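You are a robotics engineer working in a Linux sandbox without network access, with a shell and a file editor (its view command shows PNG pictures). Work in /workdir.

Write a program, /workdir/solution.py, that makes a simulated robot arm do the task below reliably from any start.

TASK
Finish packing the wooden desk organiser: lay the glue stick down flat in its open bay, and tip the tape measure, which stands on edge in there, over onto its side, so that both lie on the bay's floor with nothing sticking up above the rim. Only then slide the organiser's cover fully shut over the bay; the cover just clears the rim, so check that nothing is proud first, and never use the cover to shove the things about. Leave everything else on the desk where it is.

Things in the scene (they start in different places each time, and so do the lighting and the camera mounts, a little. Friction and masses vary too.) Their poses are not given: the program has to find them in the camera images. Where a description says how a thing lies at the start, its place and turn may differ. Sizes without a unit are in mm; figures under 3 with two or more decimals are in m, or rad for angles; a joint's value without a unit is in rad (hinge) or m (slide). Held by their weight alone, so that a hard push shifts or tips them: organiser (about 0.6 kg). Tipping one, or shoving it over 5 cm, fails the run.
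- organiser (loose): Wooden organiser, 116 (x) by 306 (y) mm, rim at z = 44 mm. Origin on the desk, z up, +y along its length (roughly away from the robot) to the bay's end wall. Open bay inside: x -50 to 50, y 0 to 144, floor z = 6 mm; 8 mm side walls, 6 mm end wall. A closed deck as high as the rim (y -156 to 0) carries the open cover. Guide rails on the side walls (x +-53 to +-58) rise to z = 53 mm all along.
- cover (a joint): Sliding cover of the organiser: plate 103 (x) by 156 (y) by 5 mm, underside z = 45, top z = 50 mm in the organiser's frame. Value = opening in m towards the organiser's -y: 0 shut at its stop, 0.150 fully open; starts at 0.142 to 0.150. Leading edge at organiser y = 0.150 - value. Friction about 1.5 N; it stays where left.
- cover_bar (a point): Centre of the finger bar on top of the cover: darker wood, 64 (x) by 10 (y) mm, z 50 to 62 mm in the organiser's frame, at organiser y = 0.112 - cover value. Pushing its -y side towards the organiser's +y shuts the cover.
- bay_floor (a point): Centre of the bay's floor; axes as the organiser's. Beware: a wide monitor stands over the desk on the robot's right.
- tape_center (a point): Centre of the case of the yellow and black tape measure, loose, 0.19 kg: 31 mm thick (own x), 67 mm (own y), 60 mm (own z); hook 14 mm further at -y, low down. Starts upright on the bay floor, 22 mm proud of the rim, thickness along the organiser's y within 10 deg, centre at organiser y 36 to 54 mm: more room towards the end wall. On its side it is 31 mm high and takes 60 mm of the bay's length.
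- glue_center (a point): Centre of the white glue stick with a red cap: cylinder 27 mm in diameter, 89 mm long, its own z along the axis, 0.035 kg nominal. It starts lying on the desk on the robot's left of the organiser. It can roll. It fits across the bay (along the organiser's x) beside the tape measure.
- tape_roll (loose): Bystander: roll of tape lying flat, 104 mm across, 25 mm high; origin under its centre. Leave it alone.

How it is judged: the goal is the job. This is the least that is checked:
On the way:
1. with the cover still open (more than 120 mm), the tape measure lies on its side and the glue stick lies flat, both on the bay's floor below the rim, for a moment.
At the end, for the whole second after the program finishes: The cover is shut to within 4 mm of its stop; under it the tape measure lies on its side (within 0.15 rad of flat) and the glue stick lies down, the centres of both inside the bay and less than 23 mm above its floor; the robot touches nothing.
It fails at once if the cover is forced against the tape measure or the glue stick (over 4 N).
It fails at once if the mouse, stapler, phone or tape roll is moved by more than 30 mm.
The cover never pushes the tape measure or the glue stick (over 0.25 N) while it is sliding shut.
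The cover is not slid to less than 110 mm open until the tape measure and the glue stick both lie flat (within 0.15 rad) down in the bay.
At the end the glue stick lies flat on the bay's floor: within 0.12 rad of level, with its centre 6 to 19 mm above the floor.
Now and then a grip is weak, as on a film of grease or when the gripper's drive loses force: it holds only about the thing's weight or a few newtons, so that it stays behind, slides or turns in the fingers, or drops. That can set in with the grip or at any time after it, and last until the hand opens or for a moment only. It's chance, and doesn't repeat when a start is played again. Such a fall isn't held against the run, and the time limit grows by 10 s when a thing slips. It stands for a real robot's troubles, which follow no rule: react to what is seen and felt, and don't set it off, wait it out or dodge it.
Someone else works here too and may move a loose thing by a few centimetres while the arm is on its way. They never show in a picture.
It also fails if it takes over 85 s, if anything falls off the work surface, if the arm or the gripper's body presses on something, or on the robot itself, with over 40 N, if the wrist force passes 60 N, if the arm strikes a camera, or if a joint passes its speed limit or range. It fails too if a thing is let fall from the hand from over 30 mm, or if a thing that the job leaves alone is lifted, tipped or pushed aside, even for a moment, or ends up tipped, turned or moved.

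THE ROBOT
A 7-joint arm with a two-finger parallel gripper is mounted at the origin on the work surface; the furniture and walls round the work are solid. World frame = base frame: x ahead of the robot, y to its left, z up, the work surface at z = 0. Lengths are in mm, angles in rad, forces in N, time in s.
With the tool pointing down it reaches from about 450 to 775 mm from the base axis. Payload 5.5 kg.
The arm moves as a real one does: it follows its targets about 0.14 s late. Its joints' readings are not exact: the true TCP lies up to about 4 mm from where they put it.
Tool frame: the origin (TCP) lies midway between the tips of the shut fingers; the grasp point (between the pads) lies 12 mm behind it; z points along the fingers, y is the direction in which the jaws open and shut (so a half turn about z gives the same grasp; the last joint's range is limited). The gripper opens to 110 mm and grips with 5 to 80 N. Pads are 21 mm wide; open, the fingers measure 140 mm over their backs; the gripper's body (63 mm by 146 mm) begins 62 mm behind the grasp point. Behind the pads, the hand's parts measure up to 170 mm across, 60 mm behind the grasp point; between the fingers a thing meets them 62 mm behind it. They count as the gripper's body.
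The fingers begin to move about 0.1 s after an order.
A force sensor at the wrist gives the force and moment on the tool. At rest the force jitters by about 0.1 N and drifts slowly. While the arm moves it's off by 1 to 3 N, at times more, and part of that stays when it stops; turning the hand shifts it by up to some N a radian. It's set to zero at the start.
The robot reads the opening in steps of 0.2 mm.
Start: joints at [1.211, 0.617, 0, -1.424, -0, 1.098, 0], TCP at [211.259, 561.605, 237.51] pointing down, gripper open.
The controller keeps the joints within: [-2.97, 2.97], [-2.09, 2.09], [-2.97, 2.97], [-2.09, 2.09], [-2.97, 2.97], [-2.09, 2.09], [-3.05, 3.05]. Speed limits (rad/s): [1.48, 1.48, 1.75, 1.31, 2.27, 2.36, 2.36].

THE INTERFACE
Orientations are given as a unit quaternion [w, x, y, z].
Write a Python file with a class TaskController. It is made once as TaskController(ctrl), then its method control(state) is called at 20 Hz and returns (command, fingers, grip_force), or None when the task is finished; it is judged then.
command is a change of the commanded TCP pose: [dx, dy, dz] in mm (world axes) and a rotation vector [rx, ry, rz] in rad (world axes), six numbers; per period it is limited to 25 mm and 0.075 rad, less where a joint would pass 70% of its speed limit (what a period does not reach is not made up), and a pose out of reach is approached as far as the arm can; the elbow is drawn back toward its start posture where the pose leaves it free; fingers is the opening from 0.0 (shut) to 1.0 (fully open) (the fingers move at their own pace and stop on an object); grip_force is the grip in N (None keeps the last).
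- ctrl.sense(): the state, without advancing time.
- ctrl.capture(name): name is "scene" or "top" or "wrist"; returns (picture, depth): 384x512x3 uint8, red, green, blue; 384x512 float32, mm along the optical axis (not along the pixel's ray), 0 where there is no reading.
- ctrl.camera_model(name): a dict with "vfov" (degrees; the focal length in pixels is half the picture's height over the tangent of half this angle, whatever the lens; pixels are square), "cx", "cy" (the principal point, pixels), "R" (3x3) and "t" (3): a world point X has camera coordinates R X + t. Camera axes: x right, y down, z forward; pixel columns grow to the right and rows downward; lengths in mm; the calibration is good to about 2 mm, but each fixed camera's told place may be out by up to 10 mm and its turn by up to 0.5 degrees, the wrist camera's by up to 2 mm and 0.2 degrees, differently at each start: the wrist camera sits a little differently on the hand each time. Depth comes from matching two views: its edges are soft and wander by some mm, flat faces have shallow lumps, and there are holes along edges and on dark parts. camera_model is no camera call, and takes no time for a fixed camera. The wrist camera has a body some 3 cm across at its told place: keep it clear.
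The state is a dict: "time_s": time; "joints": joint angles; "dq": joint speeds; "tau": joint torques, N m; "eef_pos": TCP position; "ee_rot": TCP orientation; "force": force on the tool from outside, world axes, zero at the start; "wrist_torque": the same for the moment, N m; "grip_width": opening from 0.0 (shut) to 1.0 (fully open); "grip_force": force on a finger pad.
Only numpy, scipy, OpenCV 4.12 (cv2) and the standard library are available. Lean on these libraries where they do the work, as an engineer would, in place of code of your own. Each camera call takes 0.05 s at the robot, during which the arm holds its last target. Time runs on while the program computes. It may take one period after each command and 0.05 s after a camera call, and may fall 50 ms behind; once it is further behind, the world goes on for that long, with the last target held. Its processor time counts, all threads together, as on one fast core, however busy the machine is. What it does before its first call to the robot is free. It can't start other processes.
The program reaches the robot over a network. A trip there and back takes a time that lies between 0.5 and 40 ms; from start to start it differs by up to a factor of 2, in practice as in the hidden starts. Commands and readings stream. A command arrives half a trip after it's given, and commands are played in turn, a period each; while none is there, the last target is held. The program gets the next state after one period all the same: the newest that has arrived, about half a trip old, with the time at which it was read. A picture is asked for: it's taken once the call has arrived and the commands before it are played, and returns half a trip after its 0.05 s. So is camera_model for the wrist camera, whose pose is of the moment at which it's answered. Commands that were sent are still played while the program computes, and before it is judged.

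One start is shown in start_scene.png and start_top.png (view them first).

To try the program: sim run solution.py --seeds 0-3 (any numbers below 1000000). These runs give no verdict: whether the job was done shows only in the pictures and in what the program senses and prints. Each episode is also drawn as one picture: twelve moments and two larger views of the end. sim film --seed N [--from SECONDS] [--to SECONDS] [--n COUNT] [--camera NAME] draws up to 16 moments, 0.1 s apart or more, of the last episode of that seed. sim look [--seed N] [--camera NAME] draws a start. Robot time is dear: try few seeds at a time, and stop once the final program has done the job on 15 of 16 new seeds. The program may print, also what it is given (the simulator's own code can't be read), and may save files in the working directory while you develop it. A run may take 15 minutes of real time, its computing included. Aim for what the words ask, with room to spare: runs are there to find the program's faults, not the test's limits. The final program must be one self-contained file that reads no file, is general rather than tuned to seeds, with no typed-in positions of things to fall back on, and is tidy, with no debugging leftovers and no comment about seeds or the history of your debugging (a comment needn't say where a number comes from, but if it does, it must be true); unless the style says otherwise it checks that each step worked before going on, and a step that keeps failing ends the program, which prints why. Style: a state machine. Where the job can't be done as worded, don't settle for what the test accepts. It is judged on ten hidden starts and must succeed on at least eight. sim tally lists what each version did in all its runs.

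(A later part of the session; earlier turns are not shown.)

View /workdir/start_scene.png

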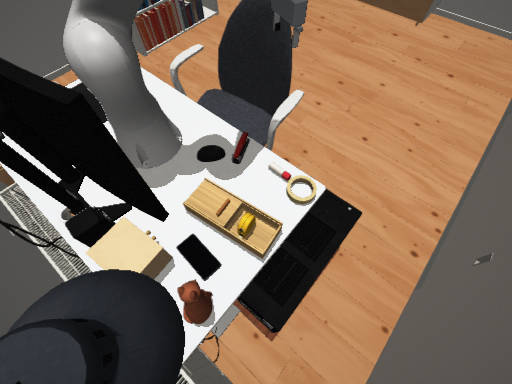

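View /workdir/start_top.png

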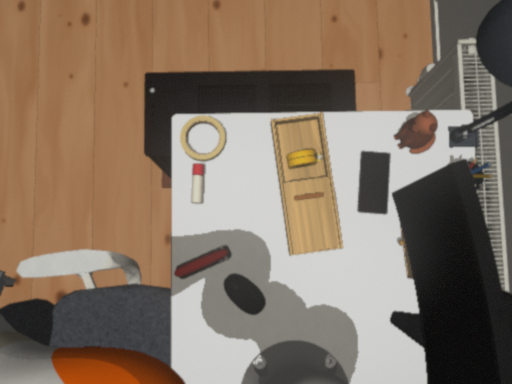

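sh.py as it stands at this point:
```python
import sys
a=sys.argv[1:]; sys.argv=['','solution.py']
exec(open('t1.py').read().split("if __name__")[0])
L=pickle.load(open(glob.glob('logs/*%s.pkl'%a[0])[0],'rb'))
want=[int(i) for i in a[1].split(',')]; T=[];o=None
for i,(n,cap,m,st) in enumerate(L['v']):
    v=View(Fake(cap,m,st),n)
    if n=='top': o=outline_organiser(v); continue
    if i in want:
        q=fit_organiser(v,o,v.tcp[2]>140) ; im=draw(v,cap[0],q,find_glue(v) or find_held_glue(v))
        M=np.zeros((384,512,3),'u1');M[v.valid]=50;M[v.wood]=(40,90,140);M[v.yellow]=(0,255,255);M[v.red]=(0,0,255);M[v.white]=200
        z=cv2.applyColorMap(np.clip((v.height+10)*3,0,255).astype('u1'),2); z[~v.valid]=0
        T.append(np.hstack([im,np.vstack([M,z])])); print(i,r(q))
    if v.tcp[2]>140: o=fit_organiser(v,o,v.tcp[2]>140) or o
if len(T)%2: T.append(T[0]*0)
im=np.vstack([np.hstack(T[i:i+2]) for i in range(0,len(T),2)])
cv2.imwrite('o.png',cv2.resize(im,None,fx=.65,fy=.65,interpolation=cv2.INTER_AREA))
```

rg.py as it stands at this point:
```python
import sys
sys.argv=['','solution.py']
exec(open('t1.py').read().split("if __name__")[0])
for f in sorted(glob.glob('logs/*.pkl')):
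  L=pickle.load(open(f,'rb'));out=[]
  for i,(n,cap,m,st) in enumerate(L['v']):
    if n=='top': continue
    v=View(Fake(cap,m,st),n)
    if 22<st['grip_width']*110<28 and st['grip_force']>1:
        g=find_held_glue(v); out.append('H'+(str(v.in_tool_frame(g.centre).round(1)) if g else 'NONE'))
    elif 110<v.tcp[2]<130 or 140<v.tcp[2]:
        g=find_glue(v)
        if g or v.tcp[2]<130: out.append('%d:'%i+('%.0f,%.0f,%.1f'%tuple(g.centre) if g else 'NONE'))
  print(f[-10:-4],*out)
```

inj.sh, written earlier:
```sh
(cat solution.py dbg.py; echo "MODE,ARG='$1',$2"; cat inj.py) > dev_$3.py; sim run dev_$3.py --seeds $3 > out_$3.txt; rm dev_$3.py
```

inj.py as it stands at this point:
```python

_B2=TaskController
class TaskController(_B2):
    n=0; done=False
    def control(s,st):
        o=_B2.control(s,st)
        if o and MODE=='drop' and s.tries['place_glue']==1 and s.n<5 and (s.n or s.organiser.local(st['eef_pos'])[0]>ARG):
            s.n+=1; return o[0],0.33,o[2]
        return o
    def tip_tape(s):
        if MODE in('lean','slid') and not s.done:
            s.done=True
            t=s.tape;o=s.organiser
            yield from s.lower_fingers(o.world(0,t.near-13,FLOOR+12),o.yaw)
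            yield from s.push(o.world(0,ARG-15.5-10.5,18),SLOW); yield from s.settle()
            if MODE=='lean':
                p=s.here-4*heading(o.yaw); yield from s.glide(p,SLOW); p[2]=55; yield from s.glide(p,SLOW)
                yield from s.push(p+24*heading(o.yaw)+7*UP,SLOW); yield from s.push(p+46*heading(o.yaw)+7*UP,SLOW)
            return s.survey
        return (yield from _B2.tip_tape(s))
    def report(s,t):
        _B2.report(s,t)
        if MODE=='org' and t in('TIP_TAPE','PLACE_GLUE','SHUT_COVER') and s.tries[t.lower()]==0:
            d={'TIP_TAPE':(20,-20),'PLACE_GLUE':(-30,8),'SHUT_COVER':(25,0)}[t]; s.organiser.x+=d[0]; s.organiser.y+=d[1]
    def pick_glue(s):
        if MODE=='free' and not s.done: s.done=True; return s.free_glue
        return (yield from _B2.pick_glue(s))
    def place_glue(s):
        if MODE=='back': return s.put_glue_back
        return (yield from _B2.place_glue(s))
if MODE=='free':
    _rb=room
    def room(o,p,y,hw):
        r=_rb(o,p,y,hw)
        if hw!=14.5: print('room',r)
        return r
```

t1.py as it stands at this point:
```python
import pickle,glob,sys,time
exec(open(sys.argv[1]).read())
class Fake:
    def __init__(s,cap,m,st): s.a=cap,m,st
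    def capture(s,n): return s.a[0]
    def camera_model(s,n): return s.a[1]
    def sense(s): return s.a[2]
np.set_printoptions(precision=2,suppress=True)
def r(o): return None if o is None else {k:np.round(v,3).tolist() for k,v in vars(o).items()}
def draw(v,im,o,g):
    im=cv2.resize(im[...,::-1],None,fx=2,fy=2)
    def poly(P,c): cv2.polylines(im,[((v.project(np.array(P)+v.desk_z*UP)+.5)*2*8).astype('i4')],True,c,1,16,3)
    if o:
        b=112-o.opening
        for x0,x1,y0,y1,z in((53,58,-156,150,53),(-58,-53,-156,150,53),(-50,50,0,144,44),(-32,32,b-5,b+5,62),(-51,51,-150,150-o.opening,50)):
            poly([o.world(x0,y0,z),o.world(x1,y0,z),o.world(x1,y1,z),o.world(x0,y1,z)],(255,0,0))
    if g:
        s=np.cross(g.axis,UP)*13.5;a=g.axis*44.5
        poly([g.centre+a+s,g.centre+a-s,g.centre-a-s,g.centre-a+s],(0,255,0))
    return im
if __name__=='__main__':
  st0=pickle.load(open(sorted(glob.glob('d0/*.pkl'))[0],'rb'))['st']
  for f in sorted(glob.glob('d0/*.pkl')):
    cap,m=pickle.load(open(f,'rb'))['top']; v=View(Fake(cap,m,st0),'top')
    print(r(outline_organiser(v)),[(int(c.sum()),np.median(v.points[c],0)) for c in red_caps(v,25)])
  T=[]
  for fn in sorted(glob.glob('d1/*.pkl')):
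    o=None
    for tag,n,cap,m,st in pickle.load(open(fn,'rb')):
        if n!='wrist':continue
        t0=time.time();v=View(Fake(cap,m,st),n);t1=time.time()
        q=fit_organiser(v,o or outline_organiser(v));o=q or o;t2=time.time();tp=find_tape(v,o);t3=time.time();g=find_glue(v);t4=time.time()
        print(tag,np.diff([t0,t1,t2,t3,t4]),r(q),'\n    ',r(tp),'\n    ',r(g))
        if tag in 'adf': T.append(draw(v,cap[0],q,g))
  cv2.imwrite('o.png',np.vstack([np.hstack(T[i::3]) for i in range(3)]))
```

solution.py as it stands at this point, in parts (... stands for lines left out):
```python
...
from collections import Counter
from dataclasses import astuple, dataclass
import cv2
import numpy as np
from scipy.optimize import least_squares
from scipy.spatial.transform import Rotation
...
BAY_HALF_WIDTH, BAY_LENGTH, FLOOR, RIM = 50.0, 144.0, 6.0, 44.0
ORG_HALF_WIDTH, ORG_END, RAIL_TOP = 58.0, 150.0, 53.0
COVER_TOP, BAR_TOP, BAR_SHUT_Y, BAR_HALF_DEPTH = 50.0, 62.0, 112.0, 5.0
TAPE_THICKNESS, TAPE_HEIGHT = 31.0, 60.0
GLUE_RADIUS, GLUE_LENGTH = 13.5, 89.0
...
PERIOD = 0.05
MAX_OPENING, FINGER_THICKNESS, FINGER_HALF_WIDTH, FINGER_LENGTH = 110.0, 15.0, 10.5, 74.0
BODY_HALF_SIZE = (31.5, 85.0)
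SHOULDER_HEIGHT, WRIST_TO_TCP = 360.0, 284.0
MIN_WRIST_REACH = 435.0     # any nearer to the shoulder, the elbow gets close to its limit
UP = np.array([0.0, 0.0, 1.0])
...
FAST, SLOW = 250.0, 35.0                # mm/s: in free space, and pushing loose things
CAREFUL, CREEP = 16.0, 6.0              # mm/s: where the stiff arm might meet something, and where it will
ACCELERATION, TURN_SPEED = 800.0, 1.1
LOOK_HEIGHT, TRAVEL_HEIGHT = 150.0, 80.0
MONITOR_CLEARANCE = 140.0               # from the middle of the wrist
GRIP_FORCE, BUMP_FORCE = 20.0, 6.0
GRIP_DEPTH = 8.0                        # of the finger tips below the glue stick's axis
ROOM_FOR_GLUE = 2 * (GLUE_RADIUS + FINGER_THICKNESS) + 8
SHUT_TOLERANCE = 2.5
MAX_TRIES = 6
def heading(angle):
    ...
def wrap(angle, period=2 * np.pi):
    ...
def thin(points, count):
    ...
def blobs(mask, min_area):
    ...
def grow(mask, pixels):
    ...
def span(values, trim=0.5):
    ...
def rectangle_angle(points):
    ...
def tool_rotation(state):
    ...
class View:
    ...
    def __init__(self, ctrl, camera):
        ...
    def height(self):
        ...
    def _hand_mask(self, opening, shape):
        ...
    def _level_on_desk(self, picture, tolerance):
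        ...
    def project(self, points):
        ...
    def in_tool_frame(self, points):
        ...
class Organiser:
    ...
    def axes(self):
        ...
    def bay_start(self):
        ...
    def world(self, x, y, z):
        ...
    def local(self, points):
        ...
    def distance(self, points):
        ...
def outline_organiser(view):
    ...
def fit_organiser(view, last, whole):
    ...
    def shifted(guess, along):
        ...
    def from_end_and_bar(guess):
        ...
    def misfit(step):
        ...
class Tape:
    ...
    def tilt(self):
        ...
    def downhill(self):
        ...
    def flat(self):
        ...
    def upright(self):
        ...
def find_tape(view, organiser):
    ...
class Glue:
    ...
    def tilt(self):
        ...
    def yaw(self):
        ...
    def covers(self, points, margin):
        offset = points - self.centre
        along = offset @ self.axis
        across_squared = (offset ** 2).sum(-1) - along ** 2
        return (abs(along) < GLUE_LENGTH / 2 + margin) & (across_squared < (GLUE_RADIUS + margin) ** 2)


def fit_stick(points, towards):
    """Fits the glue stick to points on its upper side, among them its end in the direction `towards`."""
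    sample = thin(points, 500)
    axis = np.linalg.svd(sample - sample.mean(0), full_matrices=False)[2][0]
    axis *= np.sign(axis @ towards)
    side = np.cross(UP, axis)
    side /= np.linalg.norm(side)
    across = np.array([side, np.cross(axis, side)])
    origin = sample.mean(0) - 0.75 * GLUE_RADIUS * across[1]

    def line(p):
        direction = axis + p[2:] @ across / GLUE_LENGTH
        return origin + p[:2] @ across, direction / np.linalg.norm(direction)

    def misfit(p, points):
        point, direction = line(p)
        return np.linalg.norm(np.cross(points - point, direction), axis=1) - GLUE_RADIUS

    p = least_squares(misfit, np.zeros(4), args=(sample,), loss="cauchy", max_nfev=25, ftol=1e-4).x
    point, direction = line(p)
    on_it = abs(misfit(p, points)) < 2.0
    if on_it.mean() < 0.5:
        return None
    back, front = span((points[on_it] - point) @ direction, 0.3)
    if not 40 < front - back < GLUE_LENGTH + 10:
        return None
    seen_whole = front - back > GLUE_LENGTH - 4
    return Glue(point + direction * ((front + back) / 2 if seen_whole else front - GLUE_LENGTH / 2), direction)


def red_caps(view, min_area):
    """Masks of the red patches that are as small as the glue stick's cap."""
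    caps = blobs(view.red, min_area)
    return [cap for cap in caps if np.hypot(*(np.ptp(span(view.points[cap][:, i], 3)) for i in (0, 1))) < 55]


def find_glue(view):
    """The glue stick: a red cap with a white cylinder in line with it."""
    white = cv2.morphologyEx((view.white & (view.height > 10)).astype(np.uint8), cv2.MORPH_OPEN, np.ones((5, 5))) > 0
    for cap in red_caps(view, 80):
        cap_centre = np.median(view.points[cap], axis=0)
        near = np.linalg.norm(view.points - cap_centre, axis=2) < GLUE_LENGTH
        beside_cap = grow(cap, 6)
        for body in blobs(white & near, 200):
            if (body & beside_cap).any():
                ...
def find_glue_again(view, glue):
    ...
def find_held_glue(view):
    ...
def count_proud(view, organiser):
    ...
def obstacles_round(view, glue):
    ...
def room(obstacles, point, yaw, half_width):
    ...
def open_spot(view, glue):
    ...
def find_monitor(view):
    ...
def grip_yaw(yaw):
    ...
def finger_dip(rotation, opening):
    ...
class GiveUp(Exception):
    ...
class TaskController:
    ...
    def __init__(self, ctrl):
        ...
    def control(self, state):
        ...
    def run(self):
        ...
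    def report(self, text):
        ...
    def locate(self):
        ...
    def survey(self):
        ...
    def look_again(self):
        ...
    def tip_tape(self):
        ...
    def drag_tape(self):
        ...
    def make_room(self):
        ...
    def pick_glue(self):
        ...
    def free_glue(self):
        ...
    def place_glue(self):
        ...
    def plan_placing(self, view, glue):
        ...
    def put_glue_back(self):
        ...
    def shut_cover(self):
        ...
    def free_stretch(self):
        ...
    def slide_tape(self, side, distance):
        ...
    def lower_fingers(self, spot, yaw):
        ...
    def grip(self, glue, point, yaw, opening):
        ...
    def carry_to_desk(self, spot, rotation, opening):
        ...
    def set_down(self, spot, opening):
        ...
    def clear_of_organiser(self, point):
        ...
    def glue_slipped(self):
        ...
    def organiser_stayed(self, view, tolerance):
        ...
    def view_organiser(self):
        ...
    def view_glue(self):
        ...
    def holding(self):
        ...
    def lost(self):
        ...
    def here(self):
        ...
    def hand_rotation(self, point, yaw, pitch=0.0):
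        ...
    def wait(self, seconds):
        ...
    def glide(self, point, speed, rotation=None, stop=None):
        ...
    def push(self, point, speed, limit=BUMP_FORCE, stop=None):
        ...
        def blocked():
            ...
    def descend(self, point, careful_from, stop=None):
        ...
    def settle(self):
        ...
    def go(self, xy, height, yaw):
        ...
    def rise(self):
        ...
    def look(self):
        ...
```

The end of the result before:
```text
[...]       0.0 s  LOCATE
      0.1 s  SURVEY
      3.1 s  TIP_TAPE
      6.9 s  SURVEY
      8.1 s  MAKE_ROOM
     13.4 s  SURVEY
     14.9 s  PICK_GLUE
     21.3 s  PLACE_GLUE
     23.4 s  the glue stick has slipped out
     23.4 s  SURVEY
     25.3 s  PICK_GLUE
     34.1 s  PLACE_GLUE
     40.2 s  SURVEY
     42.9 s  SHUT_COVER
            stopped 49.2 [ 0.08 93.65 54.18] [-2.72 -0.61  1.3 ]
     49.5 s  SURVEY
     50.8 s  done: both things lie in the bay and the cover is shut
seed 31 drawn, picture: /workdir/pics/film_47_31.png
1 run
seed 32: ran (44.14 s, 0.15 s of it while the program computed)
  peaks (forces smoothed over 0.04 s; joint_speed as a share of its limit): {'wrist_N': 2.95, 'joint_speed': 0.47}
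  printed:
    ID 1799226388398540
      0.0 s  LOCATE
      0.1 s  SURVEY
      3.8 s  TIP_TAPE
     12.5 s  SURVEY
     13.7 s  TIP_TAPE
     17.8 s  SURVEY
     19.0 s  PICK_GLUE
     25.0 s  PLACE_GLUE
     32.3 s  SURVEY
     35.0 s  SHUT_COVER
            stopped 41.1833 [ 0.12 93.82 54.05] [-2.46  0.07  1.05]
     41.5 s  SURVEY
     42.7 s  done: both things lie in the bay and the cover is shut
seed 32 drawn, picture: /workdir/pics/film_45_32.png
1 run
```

```bash
cd /workdir; python3 - <<'E'
t=open('inj.py').read()
t=t.replace("        if MODE=='back'","""        if MODE=='put' and not s.done:
            s.done=True; o=s.organiser; x,y,z,a=ARG
            yield from s.go(o.world(x,y,0)[:2],80,o.yaw+a); yield from s.settle()
            yield from s.push(o.world(x,y,z),CAREFUL); yield from s.wait(.2); s.opening=36; yield from s.wait(.6); s.glue_seen_at=s.here
            return s.survey
        if MODE=='back'""")
open('inj.py','w').write(t)
E
sh inj.sh put "(-22,42,60,1.57)" 40 & sh inj.sh put "(0,70,44,0.1)" 41 & sh inj.sh put "(0,-12,57,1.57)" 42 & sh inj.sh free 0 43 & wait; cat out_4[0-3].txt > out.txt; grep -E -v 'fit_org|find_tape|None' out.txt | cut -c1-150
cat > os.py.txt <<'E'
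import sys
sys.argv=['','solution.py']
exec(open('t1.py').read().split("if __name__")[0])
L=pickle.load(open(glob.glob('logs/*590974.pkl')[0],'rb'))
for i in (9,10):
    n,cap,m,st=L['v'][i];v=View(Fake(cap,m,st),n);t=time.time();print(open_spot(v,find_glue(v)),time.time()-t)
E
python3 os.py.txt
```

```text
seed 40: ran (66.58 s, 0.36 s of it while the program computed)
  peaks (forces smoothed over 0.04 s; joint_speed as a share of its limit): {'wrist_N': 8.85, 'joint_speed': 0.47}
  printed:
    ID 1799226451849458
      0.0 s  LOCATE
      0.1 s  SURVEY
      3.1 s  TIP_TAPE
      6.8 s  SURVEY
      8.0 s  MAKE_ROOM
     13.1 s  SURVEY
     14.6 s  PICK_GLUE
            #6 find_glue {'centre': [457.91, 205.2, 12.61], 'axis': [0.82, -0.57, 0.01]}
            #7 find_glue_again {'centre': [458.97, 204.62, 12.49], 'axis': [0.82, -0.57, 0.01]}
     20.9 s  PLACE_GLUE
     25.3 s  SURVEY
            #8 find_glue {'centre': [508.97, 67.33, 40.08], 'axis': [0.19, 0.82, 0.55]}
     27.7 s  PICK_GLUE
            #9 find_glue {'centre': [508.39, 66.92, 40.01], 'axis': [0.19, 0.82, 0.54]}
            #10 find_glue_again {'centre': [507.58, 66.73, 40.59], 'axis': [0.2, 0.82, 0.54]}
     33.6 s  PLACE_GLUE
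     34.5 s  the glue stick can't be lined up over the bay
     34.5 s  PUT_GLUE_BACK
            stopped 38.15 [-133.49  -39.07   25.72] [ 2.38 -2.15 10.09]
            stopped 38.25 [-133.54  -38.88   25.02] [-0.98  0.36  2.9 ]
     38.9 s  SURVEY
     40.8 s  PICK_GLUE
            #19 find_glue {'centre': [458.6, 207.21, 12.62], 'axis': [0.83, -0.55, 0.01]}
            #20 find_glue_again {'centre': [459.62, 206.57, 12.47], 'axis': [0.82, -0.57, 0.01]}
     47.1 s  PLACE_GLUE
            #21 find_held_glue {'centre': [460.1, 207.6, 87.75], 'axis': [0.83, -0.55, 0.01]}
            #22 find_held_glue {'centre': [508.56, 57.32, 87.97], 'axis': [0.22, 0.98, 0.01]}
     54.5 s  SURVEY
            #23 find_glue {'centre': [507.87, 57.92, 18.51], 'axis': [0.23, 0.97, 0.0]}
            #23 count_proud 0
     57.2 s  SHUT_COVER
            stopped 63.6167 [ 0.11 95.29 54.38] [-2.3  -0.15  0.86]
     63.9 s  SURVEY
     65.2 s  done: both things lie in the bay and the cover is shut
seed 40 drawn, picture: /workdir/pics/film_49_40.png
1 run
seed 41: ran (52.15 s, 0.35 s of it while the program computed)
  peaks (forces smoothed over 0.04 s; joint_speed as a share of its limit): {'wrist_N': 3.57, 'joint_speed': 0.44}; upsets: ['glue_stick was moved 15 
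  printed:
    ID 1799226451977989
      0.0 s  LOCATE
      0.1 s  SURVEY
      3.1 s  TIP_TAPE
      6.7 s  SURVEY
      7.9 s  MAKE_ROOM
     13.1 s  SURVEY
     14.6 s  PICK_GLUE
            #6 find_glue {'centre': [382.83, 196.0, 12.65], 'axis': [0.82, 0.58, 0.01]}
            #7 find_glue_again {'centre': [382.63, 195.82, 12.74], 'axis': [0.82, 0.57, 0.01]}
     21.3 s  PLACE_GLUE
     25.9 s  SURVEY
            #8 find_glue {'centre': [536.93, 51.7, 36.9], 'axis': [0.89, 0.1, 0.45]}
     27.2 s  PICK_GLUE
            #9 find_glue {'centre': [537.17, 51.67, 36.93], 'axis': [0.88, 0.12, 0.45]}
            #10 find_glue_again {'centre': [537.13, 51.78, 37.05], 'axis': [0.89, 0.11, 0.45]}
     32.3 s  PLACE_GLUE
            #11 find_held_glue {'centre': [537.56, 50.89, 88.44], 'axis': [0.89, 0.14, 0.44]}
            #12 find_held_glue {'centre': [519.36, 47.53, 98.24], 'axis': [-0.03, 0.99, 0.1]}
            stopped 39.5167 [ 3.21 41.3  15.61] [0.01 0.94 3.64]
     40.1 s  SURVEY
            #13 find_glue {'centre': [519.76, 47.31, 18.69], 'axis': [-0.03, 1.0, 0.01]}
            #13 count_proud 0
     42.9 s  SHUT_COVER
            stopped 49.1917 [ 0.12 93.83 54.01] [-2.7  -0.67  0.89]
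     49.5 s  SURVEY
     50.7 s  done: both things lie in the bay and the cover is shut
seed 41 drawn, picture: /workdir/pics/film_48_41.png
1 run
seed 42: ran (64.49 s, 0.53 s of it while the program computed)
  peaks (forces smoothed over 0.04 s; joint_speed as a share of its limit): {'wrist_N': 32.84, 'joint_speed': 0.55}
  printed:
    ID 1799226451858816
      0.0 s  LOCATE
      0.1 s  SURVEY
      3.5 s  TIP_TAPE
      7.1 s  SURVEY
      8.3 s  MAKE_ROOM
     13.5 s  SURVEY
     15.0 s  PICK_GLUE
            #6 find_glue {'centre': [492.3, 211.56, 12.4], 'axis': [1.0, 0.09, 0.01]}
            #7 find_glue_again {'centre': [491.2, 211.18, 12.3], 'axis': [1.0, 0.09, 0.01]}
     21.5 s  PLACE_GLUE
            stopped 24.875 [ -0.01 -12.01  61.23] [-1.86  1.74 39.63]
     25.7 s  SURVEY
            #8 find_glue {'centre': [457.13, -46.04, 63.16], 'axis': [-0.1, 1.0, 0.0]}
     28.0 s  PICK_GLUE
            #9 find_glue {'centre': [457.15, -45.97, 62.26], 'axis': [-0.11, 0.99, 0.01]}
     29.0 s  there is no room for the fingers beside the glue stick
     29.0 s  FREE_GLUE
            #10 find_glue {'centre': [457.48, -46.04, 62.21], 'axis': [-0.1, 0.99, 0.01]}
            #11 open_spot [-20.53 139.63   0.  ]
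            #12 find_glue_again {'centre': [457.09, -45.83, 62.32], 'axis': [0.1, -0.99, -0.01]}
     38.9 s  PICK_GLUE
            #13 find_glue {'centre': [437.17, 94.25, 12.31], 'axis': [-0.11, 0.99, 0.01]}
            #14 find_glue_again {'centre': [435.1, 94.35, 12.4], 'axis': [-0.1, 0.99, 0.01]}
     46.5 s  PLACE_GLUE
            #15 find_held_glue {'centre': [436.14, 94.28, 87.1], 'axis': [-0.11, 0.99, 0.01]}
            #16 find_held_glue {'centre': [512.03, -38.9, 87.97], 'axis': [-0.09, 1.0, 0.0]}
     52.7 s  SURVEY
            #17 find_glue {'centre': [513.55, -39.39, 18.23], 'axis': [-0.11, 0.99, 0.01]}
            #17 count_proud 0
     55.4 s  SHUT_COVER
            stopped 61.5417 [ 0.06 93.63 54.26] [-2.81 -0.8   0.87]
     61.8 s  SURVEY
     63.1 s  done: both things lie in the bay and the cover is shut
seed 42 drawn, picture: /workdir/pics/film_51_42.png
1 run
seed 43: ran (58.29 s, 0.29 s of it while the program computed)
  peaks (forces smoothed over 0.04 s; joint_speed as a share of its limit): {'wrist_N': 3.28, 'joint_speed': 0.54}
  printed:
    ID 1799226451846889
      0.0 s  LOCATE
      0.1 s  SURVEY
      3.4 s  TIP_TAPE
      7.1 s  SURVEY
      8.3 s  MAKE_ROOM
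     13.7 s  SURVEY
     15.2 s  PICK_GLUE
     15.2 s  FREE_GLUE
            #7 find_glue {'centre': [431.85, 211.17, 12.23], 'axis': [0.76, 0.65, 0.01]}
            #8 find_glue {'centre': [433.8, 214.27, 12.41], 'axis': [0.76, 0.65, 0.01]}
    room [150. 150.]
    room [150. 150.]
            #9 open_spot [-2.28 -1.95  0.  ]
            #10 find_glue_again {'centre': [430.1, 214.56, 12.55], 'axis': [0.75, 0.66, 0.01]}
     30.9 s  PICK_GLUE
            #11 find_glue {'centre': [433.51, 213.18, 12.4], 'axis': [0.77, 0.64, 0.01]}
            #12 find_glue_again {'centre': [432.67, 213.77, 12.46], 'axis': [0.76, 0.65, 0.01]}
     39.5 s  PLACE_GLUE
            #13 find_held_glue {'centre': [433.39, 212.48, 87.43], 'axis': [0.76, 0.65, 0.01]}
            #14 find_held_glue {'centre': [507.77, -27.85, 88.27], 'axis': [-0.16, 0.99, -0.0]}
     46.1 s  SURVEY
            #15 find_glue {'centre': [509.18, -28.37, 18.45], 'axis': [-0.17, 0.98, 0.01]}
            #15 count_proud 0
     48.9 s  SHUT_COVER
     55.6 s  SURVEY
     56.9 s  done: both things lie in the bay and the cover is shut
seed 43 drawn, picture: /workdir/pics/film_50_43.png
1 run
None 0.020355224609375
None 0.01702570915222168
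```

```bash
cd /workdir; python3 sh.py 849458 9,11; cat > q.py <<'E'
import sys
sys.argv=['','solution.py']
exec(open('t1.py').read().split("if __name__")[0])
L=pickle.load(open(glob.glob('logs/*849458.pkl')[0],'rb'))
n,cap,m,st=L['v'][11];v=View(Fake(cap,m,st),n)
l=v.in_tool_frame(v.points);k=(abs(l[...,1])<17)&(v.white|v.red)&(v.height>10)
print(st['grip_width']*110,v.tcp,k.sum(),np.percentile(l[k],[1,25,50,75,99],axis=0))
E
python3 q.py
```

View /workdir/o.png

```text
9 {'x': 467.133, 'y': 66.268, 'yaw': -0.214, 'opening': 147.919}
11 {'x': 466.059, 'y': 64.883, 'yaw': -0.217, 'opening': 147.919}
25.533936651583716 [508.41  66.92  77.49] 4450 [[-108.27  -11.39  -42.9 ]
 [ -36.77   -3.13  -37.71]
 [ -33.08    1.04  -33.32]
 [ -25.35    4.98  -28.31]
 [  -1.85   13.76   67.44]]
```

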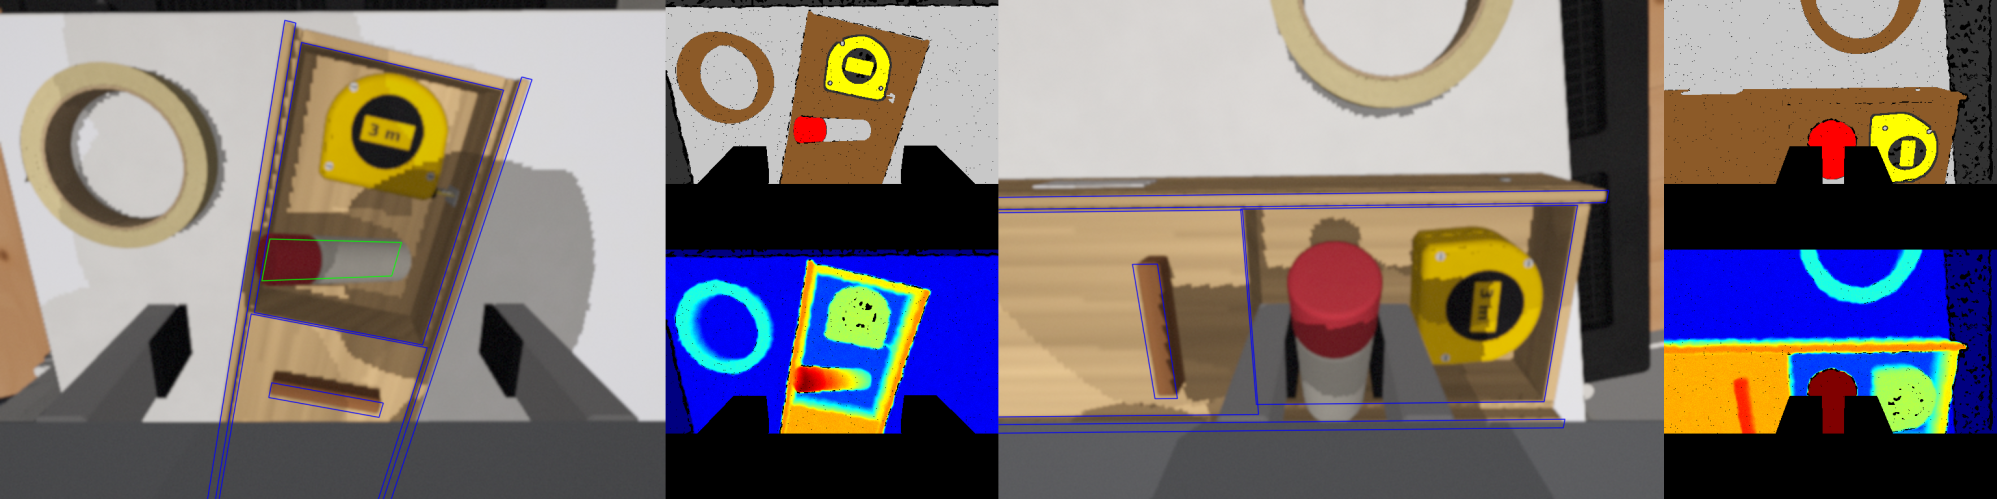

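```bash
cd /workdir; python3 rg.py > before.txt; python3 - <<'E'
exec(open('ed.py').read())
rep('def fit_stick','def red_caps','''def fit_stick(points, towards):
    """Fits the glue stick to points on its upper side, among them its end in the direction `towards`."""
    sample = thin(points, 500)
    longest = np.linalg.svd(sample - sample.mean(0), full_matrices=False)[2][0]
    longest *= np.sign(longest @ towards)
    raised = towards / np.linalg.norm(towards) + 0.7 * UP       # a raised end shows mostly its flat face
    return fit_stick_from(points, longest) or fit_stick_from(points, raised / np.linalg.norm(raised))


def fit_stick_from(points, axis):
    """Fits a cylinder with one flat end, starting from a rough axis that points at that end."""
    sample = thin(points, 500)
    side = np.cross(UP, axis)
    side /= np.linalg.norm(side)
    frame = np.array([side, np.cross(axis, side), axis])
    local = sample @ frame.T
    origin = [local[:, 0].mean(), span(local[:, 1], 3)[1] - GLUE_RADIUS, span(local[:, 2], 3)[1]] @ frame

    def line(p):
        direction = axis + p[3:] @ frame[:2] / GLUE_LENGTH
        return origin + p[:3] @ frame, direction / np.linalg.norm(direction)

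    def misfit(p, points):
        end, direction = line(p)
        radial = np.linalg.norm(np.cross(points - end, direction), axis=1) - GLUE_RADIUS
        return np.maximum(radial, (points - end) @ direction)

    p = least_squares(misfit, np.zeros(5), args=(sample,), loss="cauchy", max_nfev=25, ftol=1e-4).x
    end, direction = line(p)
    on_it = abs(misfit(p, points)) < 2.0
    if on_it.mean() < 0.7:
        return None
    back, front = span((points[on_it] - end) @ direction, 0.3)
    if not 35 < front - back < GLUE_LENGTH + 10:
        return None
    seen_whole = front - back > GLUE_LENGTH - 4
    return Glue(end + direction * ((front + back) / 2 if seen_whole else front - GLUE_LENGTH / 2), direction)


''')
save()
E
python3 rg.py > after.txt; diff before.txt after.txt | grep -c '^>'; paste -d'\n' before.txt after.txt | cut -c1-210 | tail -44; grep -c NONE before.txt after.txt
```

```text
33
518535 6:337,224,12.6 7:337,224,12.6 H[ 0.7 -1.1 -7.6] H[ 0.7 -1.1 -7.6] 11:509,-70,18.5
518535 6:338,224,12.6 7:337,225,12.7 H[ 0.3 -1.1 -7.6] H[ 0.3 -0.9 -7.5] 11:509,-69,18.5
355497 1:457,158,12.6 3:456,158,12.3 5:456,158,12.4 6:457,159,12.5 H[-0.2 -0.6 -8. ] H[-0.2 -0.6 -8.1] 10:509,-3,18.5
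355497 1:457,158,12.6 3:456,158,12.3 5:457,158,12.4 6:457,159,12.6 H[-0.5 -0.8 -8. ] H[-0.5 -0.8 -8.1] 10:508,-2,18.5
564617 1:460,160,12.4 3:460,159,11.2 5:459,159,10.9 6:460,162,12.4 H[ 0.2  2.5 -7.9] H[ 0.1  2.  -7.8] 10:511,45,18.4
564617 1:461,160,12.5 3:460,160,11.5 5:459,159,11.3 6:460,162,12.4 H[-0.2  2.2 -7.8] H[-0.2  2.1 -7.8] 10:511,45,18.4
328256 1:413,196,12.5 3:414,196,11.8 5:413,196,12.0 6:413,199,12.4 H[-0.4  0.1 -7.9] 9:467,68,12.7 10:467,68,12.5 H[-0.4  0.1 -8. ] H[-0.4  0.  -7.9] 14:515,-27,18.4
328256 1:413,196,12.3 3:414,196,11.7 5:414,196,11.9 6:414,199,12.4 H[-0.6  0.1 -7.8] 9:468,69,12.8 10:468,69,12.5 H[-0.7 -0.  -8. ] H[-0.8 -0.  -7.9] 14:515,-26,18.4
727064 1:497,82,12.3 3:496,81,12.2 5:497,81,12.3 6:498,83,12.3 H[ 0.4 -0.5 -7.9] 9:507,-73,18.3
727064 1:498,81,12.3 3:496,81,12.3 5:497,81,12.3 6:498,83,12.4 H[ 0.2 -0.4 -7.8] 9:508,-73,18.3
125271 1:454,214,12.6 3:453,215,12.4 5:453,215,12.4 6:454,216,12.5 H[ 0.2 -0.5 -8.1] 10:516,23,18.3
125271 1:455,214,12.6 3:454,215,12.5 5:454,215,12.4 6:455,216,12.5 H[-0.4 -0.8 -8. ] 10:517,23,18.3
359389 4:484,220,12.4 5:484,220,12.5 H[ 0.3  0.1 -7.8] H[ 0.3  0.  -8. ] 9:506,-52,18.4
359389 4:484,220,12.5 5:485,220,12.5 H[-0.1  0.  -7.7] H[-0.1  0.  -7.9] 9:506,-52,18.5
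112134 1:429,130,12.8 6:429,132,14.1 9:429,130,12.5 H[-0.1  1.6 -8.3] H[ 0.   1.9 -8.5] H[-0.   1.5 -8.3] H[-0.1  1.5 -8.3] H[-0.2  1.6 -8.5] H[-0.1  2.1 -8.4] 17:502,35,18.5 19:501,35,18.4 20:501,36,18.6
112134 1:430,130,12.8 6:430,131,13.5 9:430,130,12.5 H[-0.6  1.3 -8.2] H[-0.4  1.7 -8.4] H[-0.4  1.4 -8.2] H[-0.4  1.3 -8.2] H[-0.7  1.5 -8.4] H[-0.5  1.9 -8.3] 17:502,36,18.5 19:501,36,18.4 20:501,36,18.7
781498 6:426,235,12.5 8:425,235,12.4 11:425,238,12.5 H[ 1.2  1.1 -8. ] H[ 1.2  1.5 -8.1] 15:508,-59,18.4
781498 6:426,235,12.5 8:426,235,12.4 11:425,238,12.6 H[ 0.8  1.2 -8. ] H[ 0.7  1.4 -8. ] 15:508,-56,18.4
590974 1:440,238,12.4 3:440,238,12.5 5:440,238,12.5 6:440,238,12.7 H[ 0.4 -1.6 -8.3] 9:543,117,12.6 10:544,118,12.4 11:543,118,12.5 13:544,123,12.6 14:543,123,12.6 16:545,124,12.6 17:544,123,12.6 19:545,124,12.
590974 1:440,238,12.3 3:441,238,12.6 5:441,238,12.5 6:441,238,12.7 H[-0.2 -1.5 -8.2] 9:542,117,12.6 10:542,117,12.4 11:542,117,12.5 13:543,123,12.7 14:542,122,12.6 16:542,123,12.6 17:543,123,12.6 19:545,124,12.
627538 6:399,212,12.5 H[ 1.   0.1 -8.2] 9:539,112,12.5 10:540,111,12.7 12:539,111,12.5 14:540,111,12.7 16:539,111,12.6 18:540,111,12.6
627538 1:397,213,12.7 6:399,213,12.5 H[ 0.7  0.3 -8.1] 9:539,112,12.5 10:539,111,12.7 12:538,111,12.5 14:539,111,12.7 16:539,111,12.6 18:539,111,12.6
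651438 13:452,171,12.4 H[-0.3 -0.1 -8.2] H[-0.5  0.2 -8. ] 17:517,47,18.4
651438 13:453,171,12.5 H[-0.9  0.1 -8.1] H[-1.1  0.5 -7.9] 17:517,47,18.4
910346 1:487,245,12.4 3:487,245,12.4 5:485,245,12.4 7:487,245,12.5 8:488,247,12.6 H[ 0.4 -0.  -8. ] H[ 0.6 -0.1 -8.1] 12:505,48,18.6
910346 1:488,246,12.4 3:487,246,12.4 5:488,246,12.5 7:487,246,12.5 8:488,247,12.6 H[ 0.2  0.  -8. ] H[ 0.2 -0.1 -8. ] 12:505,49,18.7
913917 1:413,205,12.1 3:413,206,12.6 5:413,206,12.3 7:413,206,12.6 8:413,207,12.4 H[-0.3  1.  -8.2] H[-0.5  0.9 -8.3] 12:574,-12,18.5
913917 1:413,205,12.1 3:413,206,12.3 5:414,206,11.9 7:413,206,12.3 8:413,207,12.4 H[-0.9  0.9 -8.2] H[-0.8  0.9 -8.2] 12:574,-11,18.5
222383 6:406,175,12.5 8:417,152,12.5 H[-0.1 -0.4 -8.2] H[-0.1 -0.3 -8.3] 12:515,-8,18.4
222383 6:406,175,12.5 8:417,152,12.5 H[-0.3 -0.5 -8.2] H[-0.5 -0.4 -8.2] 12:515,-7,18.4
398540 7:453,171,12.4 H[ 0.2 -0.2 -8.1] H[-0.   0.3 -8. ] 11:516,47,18.5
398540 7:453,171,12.5 H[-0.4  0.1 -8.1] H[-0.5  0.5 -7.9] 11:516,48,18.5
545380 1:440,238,12.4 3:440,238,12.5 5:440,238,12.5 6:440,238,12.6 H[ 0.2 -1.9 -8.1] 10:NONE 11:463,172,12.4 12:463,173,12.7 H[-1.6 -1.4 -8.2] H[-1.6 -1.7 -8.3] 16:515,35,18.7
545380 1:440,238,12.3 3:441,238,12.6 5:441,238,12.6 6:440,238,12.7 H[-0.1 -1.6 -8. ] 10:NONE 11:463,171,12.4 12:463,172,12.7 H[-2.  -1.3 -8.2] H[-2.  -1.5 -8.2] 16:515,35,18.7
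589821 6:399,212,12.6 H[ 0.6 -0.3 -8.1] 9:539,110,12.6 10:540,110,12.6 H[ 1.2 -0.1 -8.2] H[ 1.1 -0.4 -8.3] 14:508,11,18.5
589821 1:397,213,12.7 6:399,212,12.7 H[ 0.2 -0.1 -8.1] 9:539,110,12.6 10:539,110,12.6 H[ 0.9  0.2 -8.1] H[ 0.7 -0.2 -8.2] 14:508,10,18.6
846889 6:NONE 7:432,211,12.2 8:434,214,12.4 9:434,214,12.4 11:434,213,12.4 H[ 0.6 -0.5 -8. ] H[ 0.4  0.2 -8.2] 15:509,-28,18.4
846889 6:NONE 7:433,212,12.3 8:434,214,12.4 9:434,214,12.4 11:434,213,12.4 H[ 0.2 -0.  -7.9] H[ 0.1  0.2 -8.1] 15:509,-28,18.5
849458 6:458,205,12.6 8:509,67,40.1 9:508,67,40.0 HNONE HNONE HNONE HNONE HNONE HNONE HNONE 19:459,207,12.6 H[-1.   1.1 -8.1] H[-0.9  1.3 -7.9] 23:508,58,18.5
849458 6:458,205,12.6 8:509,68,40.3 9:508,67,40.2 H[ 0.5  1.9 -8.7] H[ 0.5  2.  -8.8] H[ 0.4  1.2 -8.7] H[ 0.5  1.5 -8.7] H[ 0.8  1.9 -9.1] H[ 0.6  1.7 -8.7] H[ 0.5  2.2 -8.7] 19:459,207,12.6 H[-1.3  1.2 -8.1] 
858816 6:492,212,12.4 8:457,-46,63.2 9:457,-46,62.3 10:457,-46,62.2 11:458,-46,62.2 13:437,94,12.3 H[-0.1  1.  -7.8] H[-0.1  1.3 -7.8] 17:514,-39,18.2
858816 6:493,212,12.4 8:457,-45,63.2 9:457,-45,62.3 10:457,-45,62.2 11:458,-45,62.2 13:437,95,12.3 H[-0.5  0.9 -7.8] H[-0.6  1.2 -7.7] 17:513,-39,18.3
977989 6:383,196,12.7 8:537,52,36.9 9:537,52,36.9 H[-0.3 -0.8 -8.8] H[-0.2  0.1 -8.9] 13:520,47,18.7
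977989 6:383,196,12.7 8:537,52,37.1 9:538,52,37.2 H[-0.6  0.1 -8.7] H[-0.7  0.  -8.7] 13:520,48,18.7
before.txt:3
after.txt:2
```

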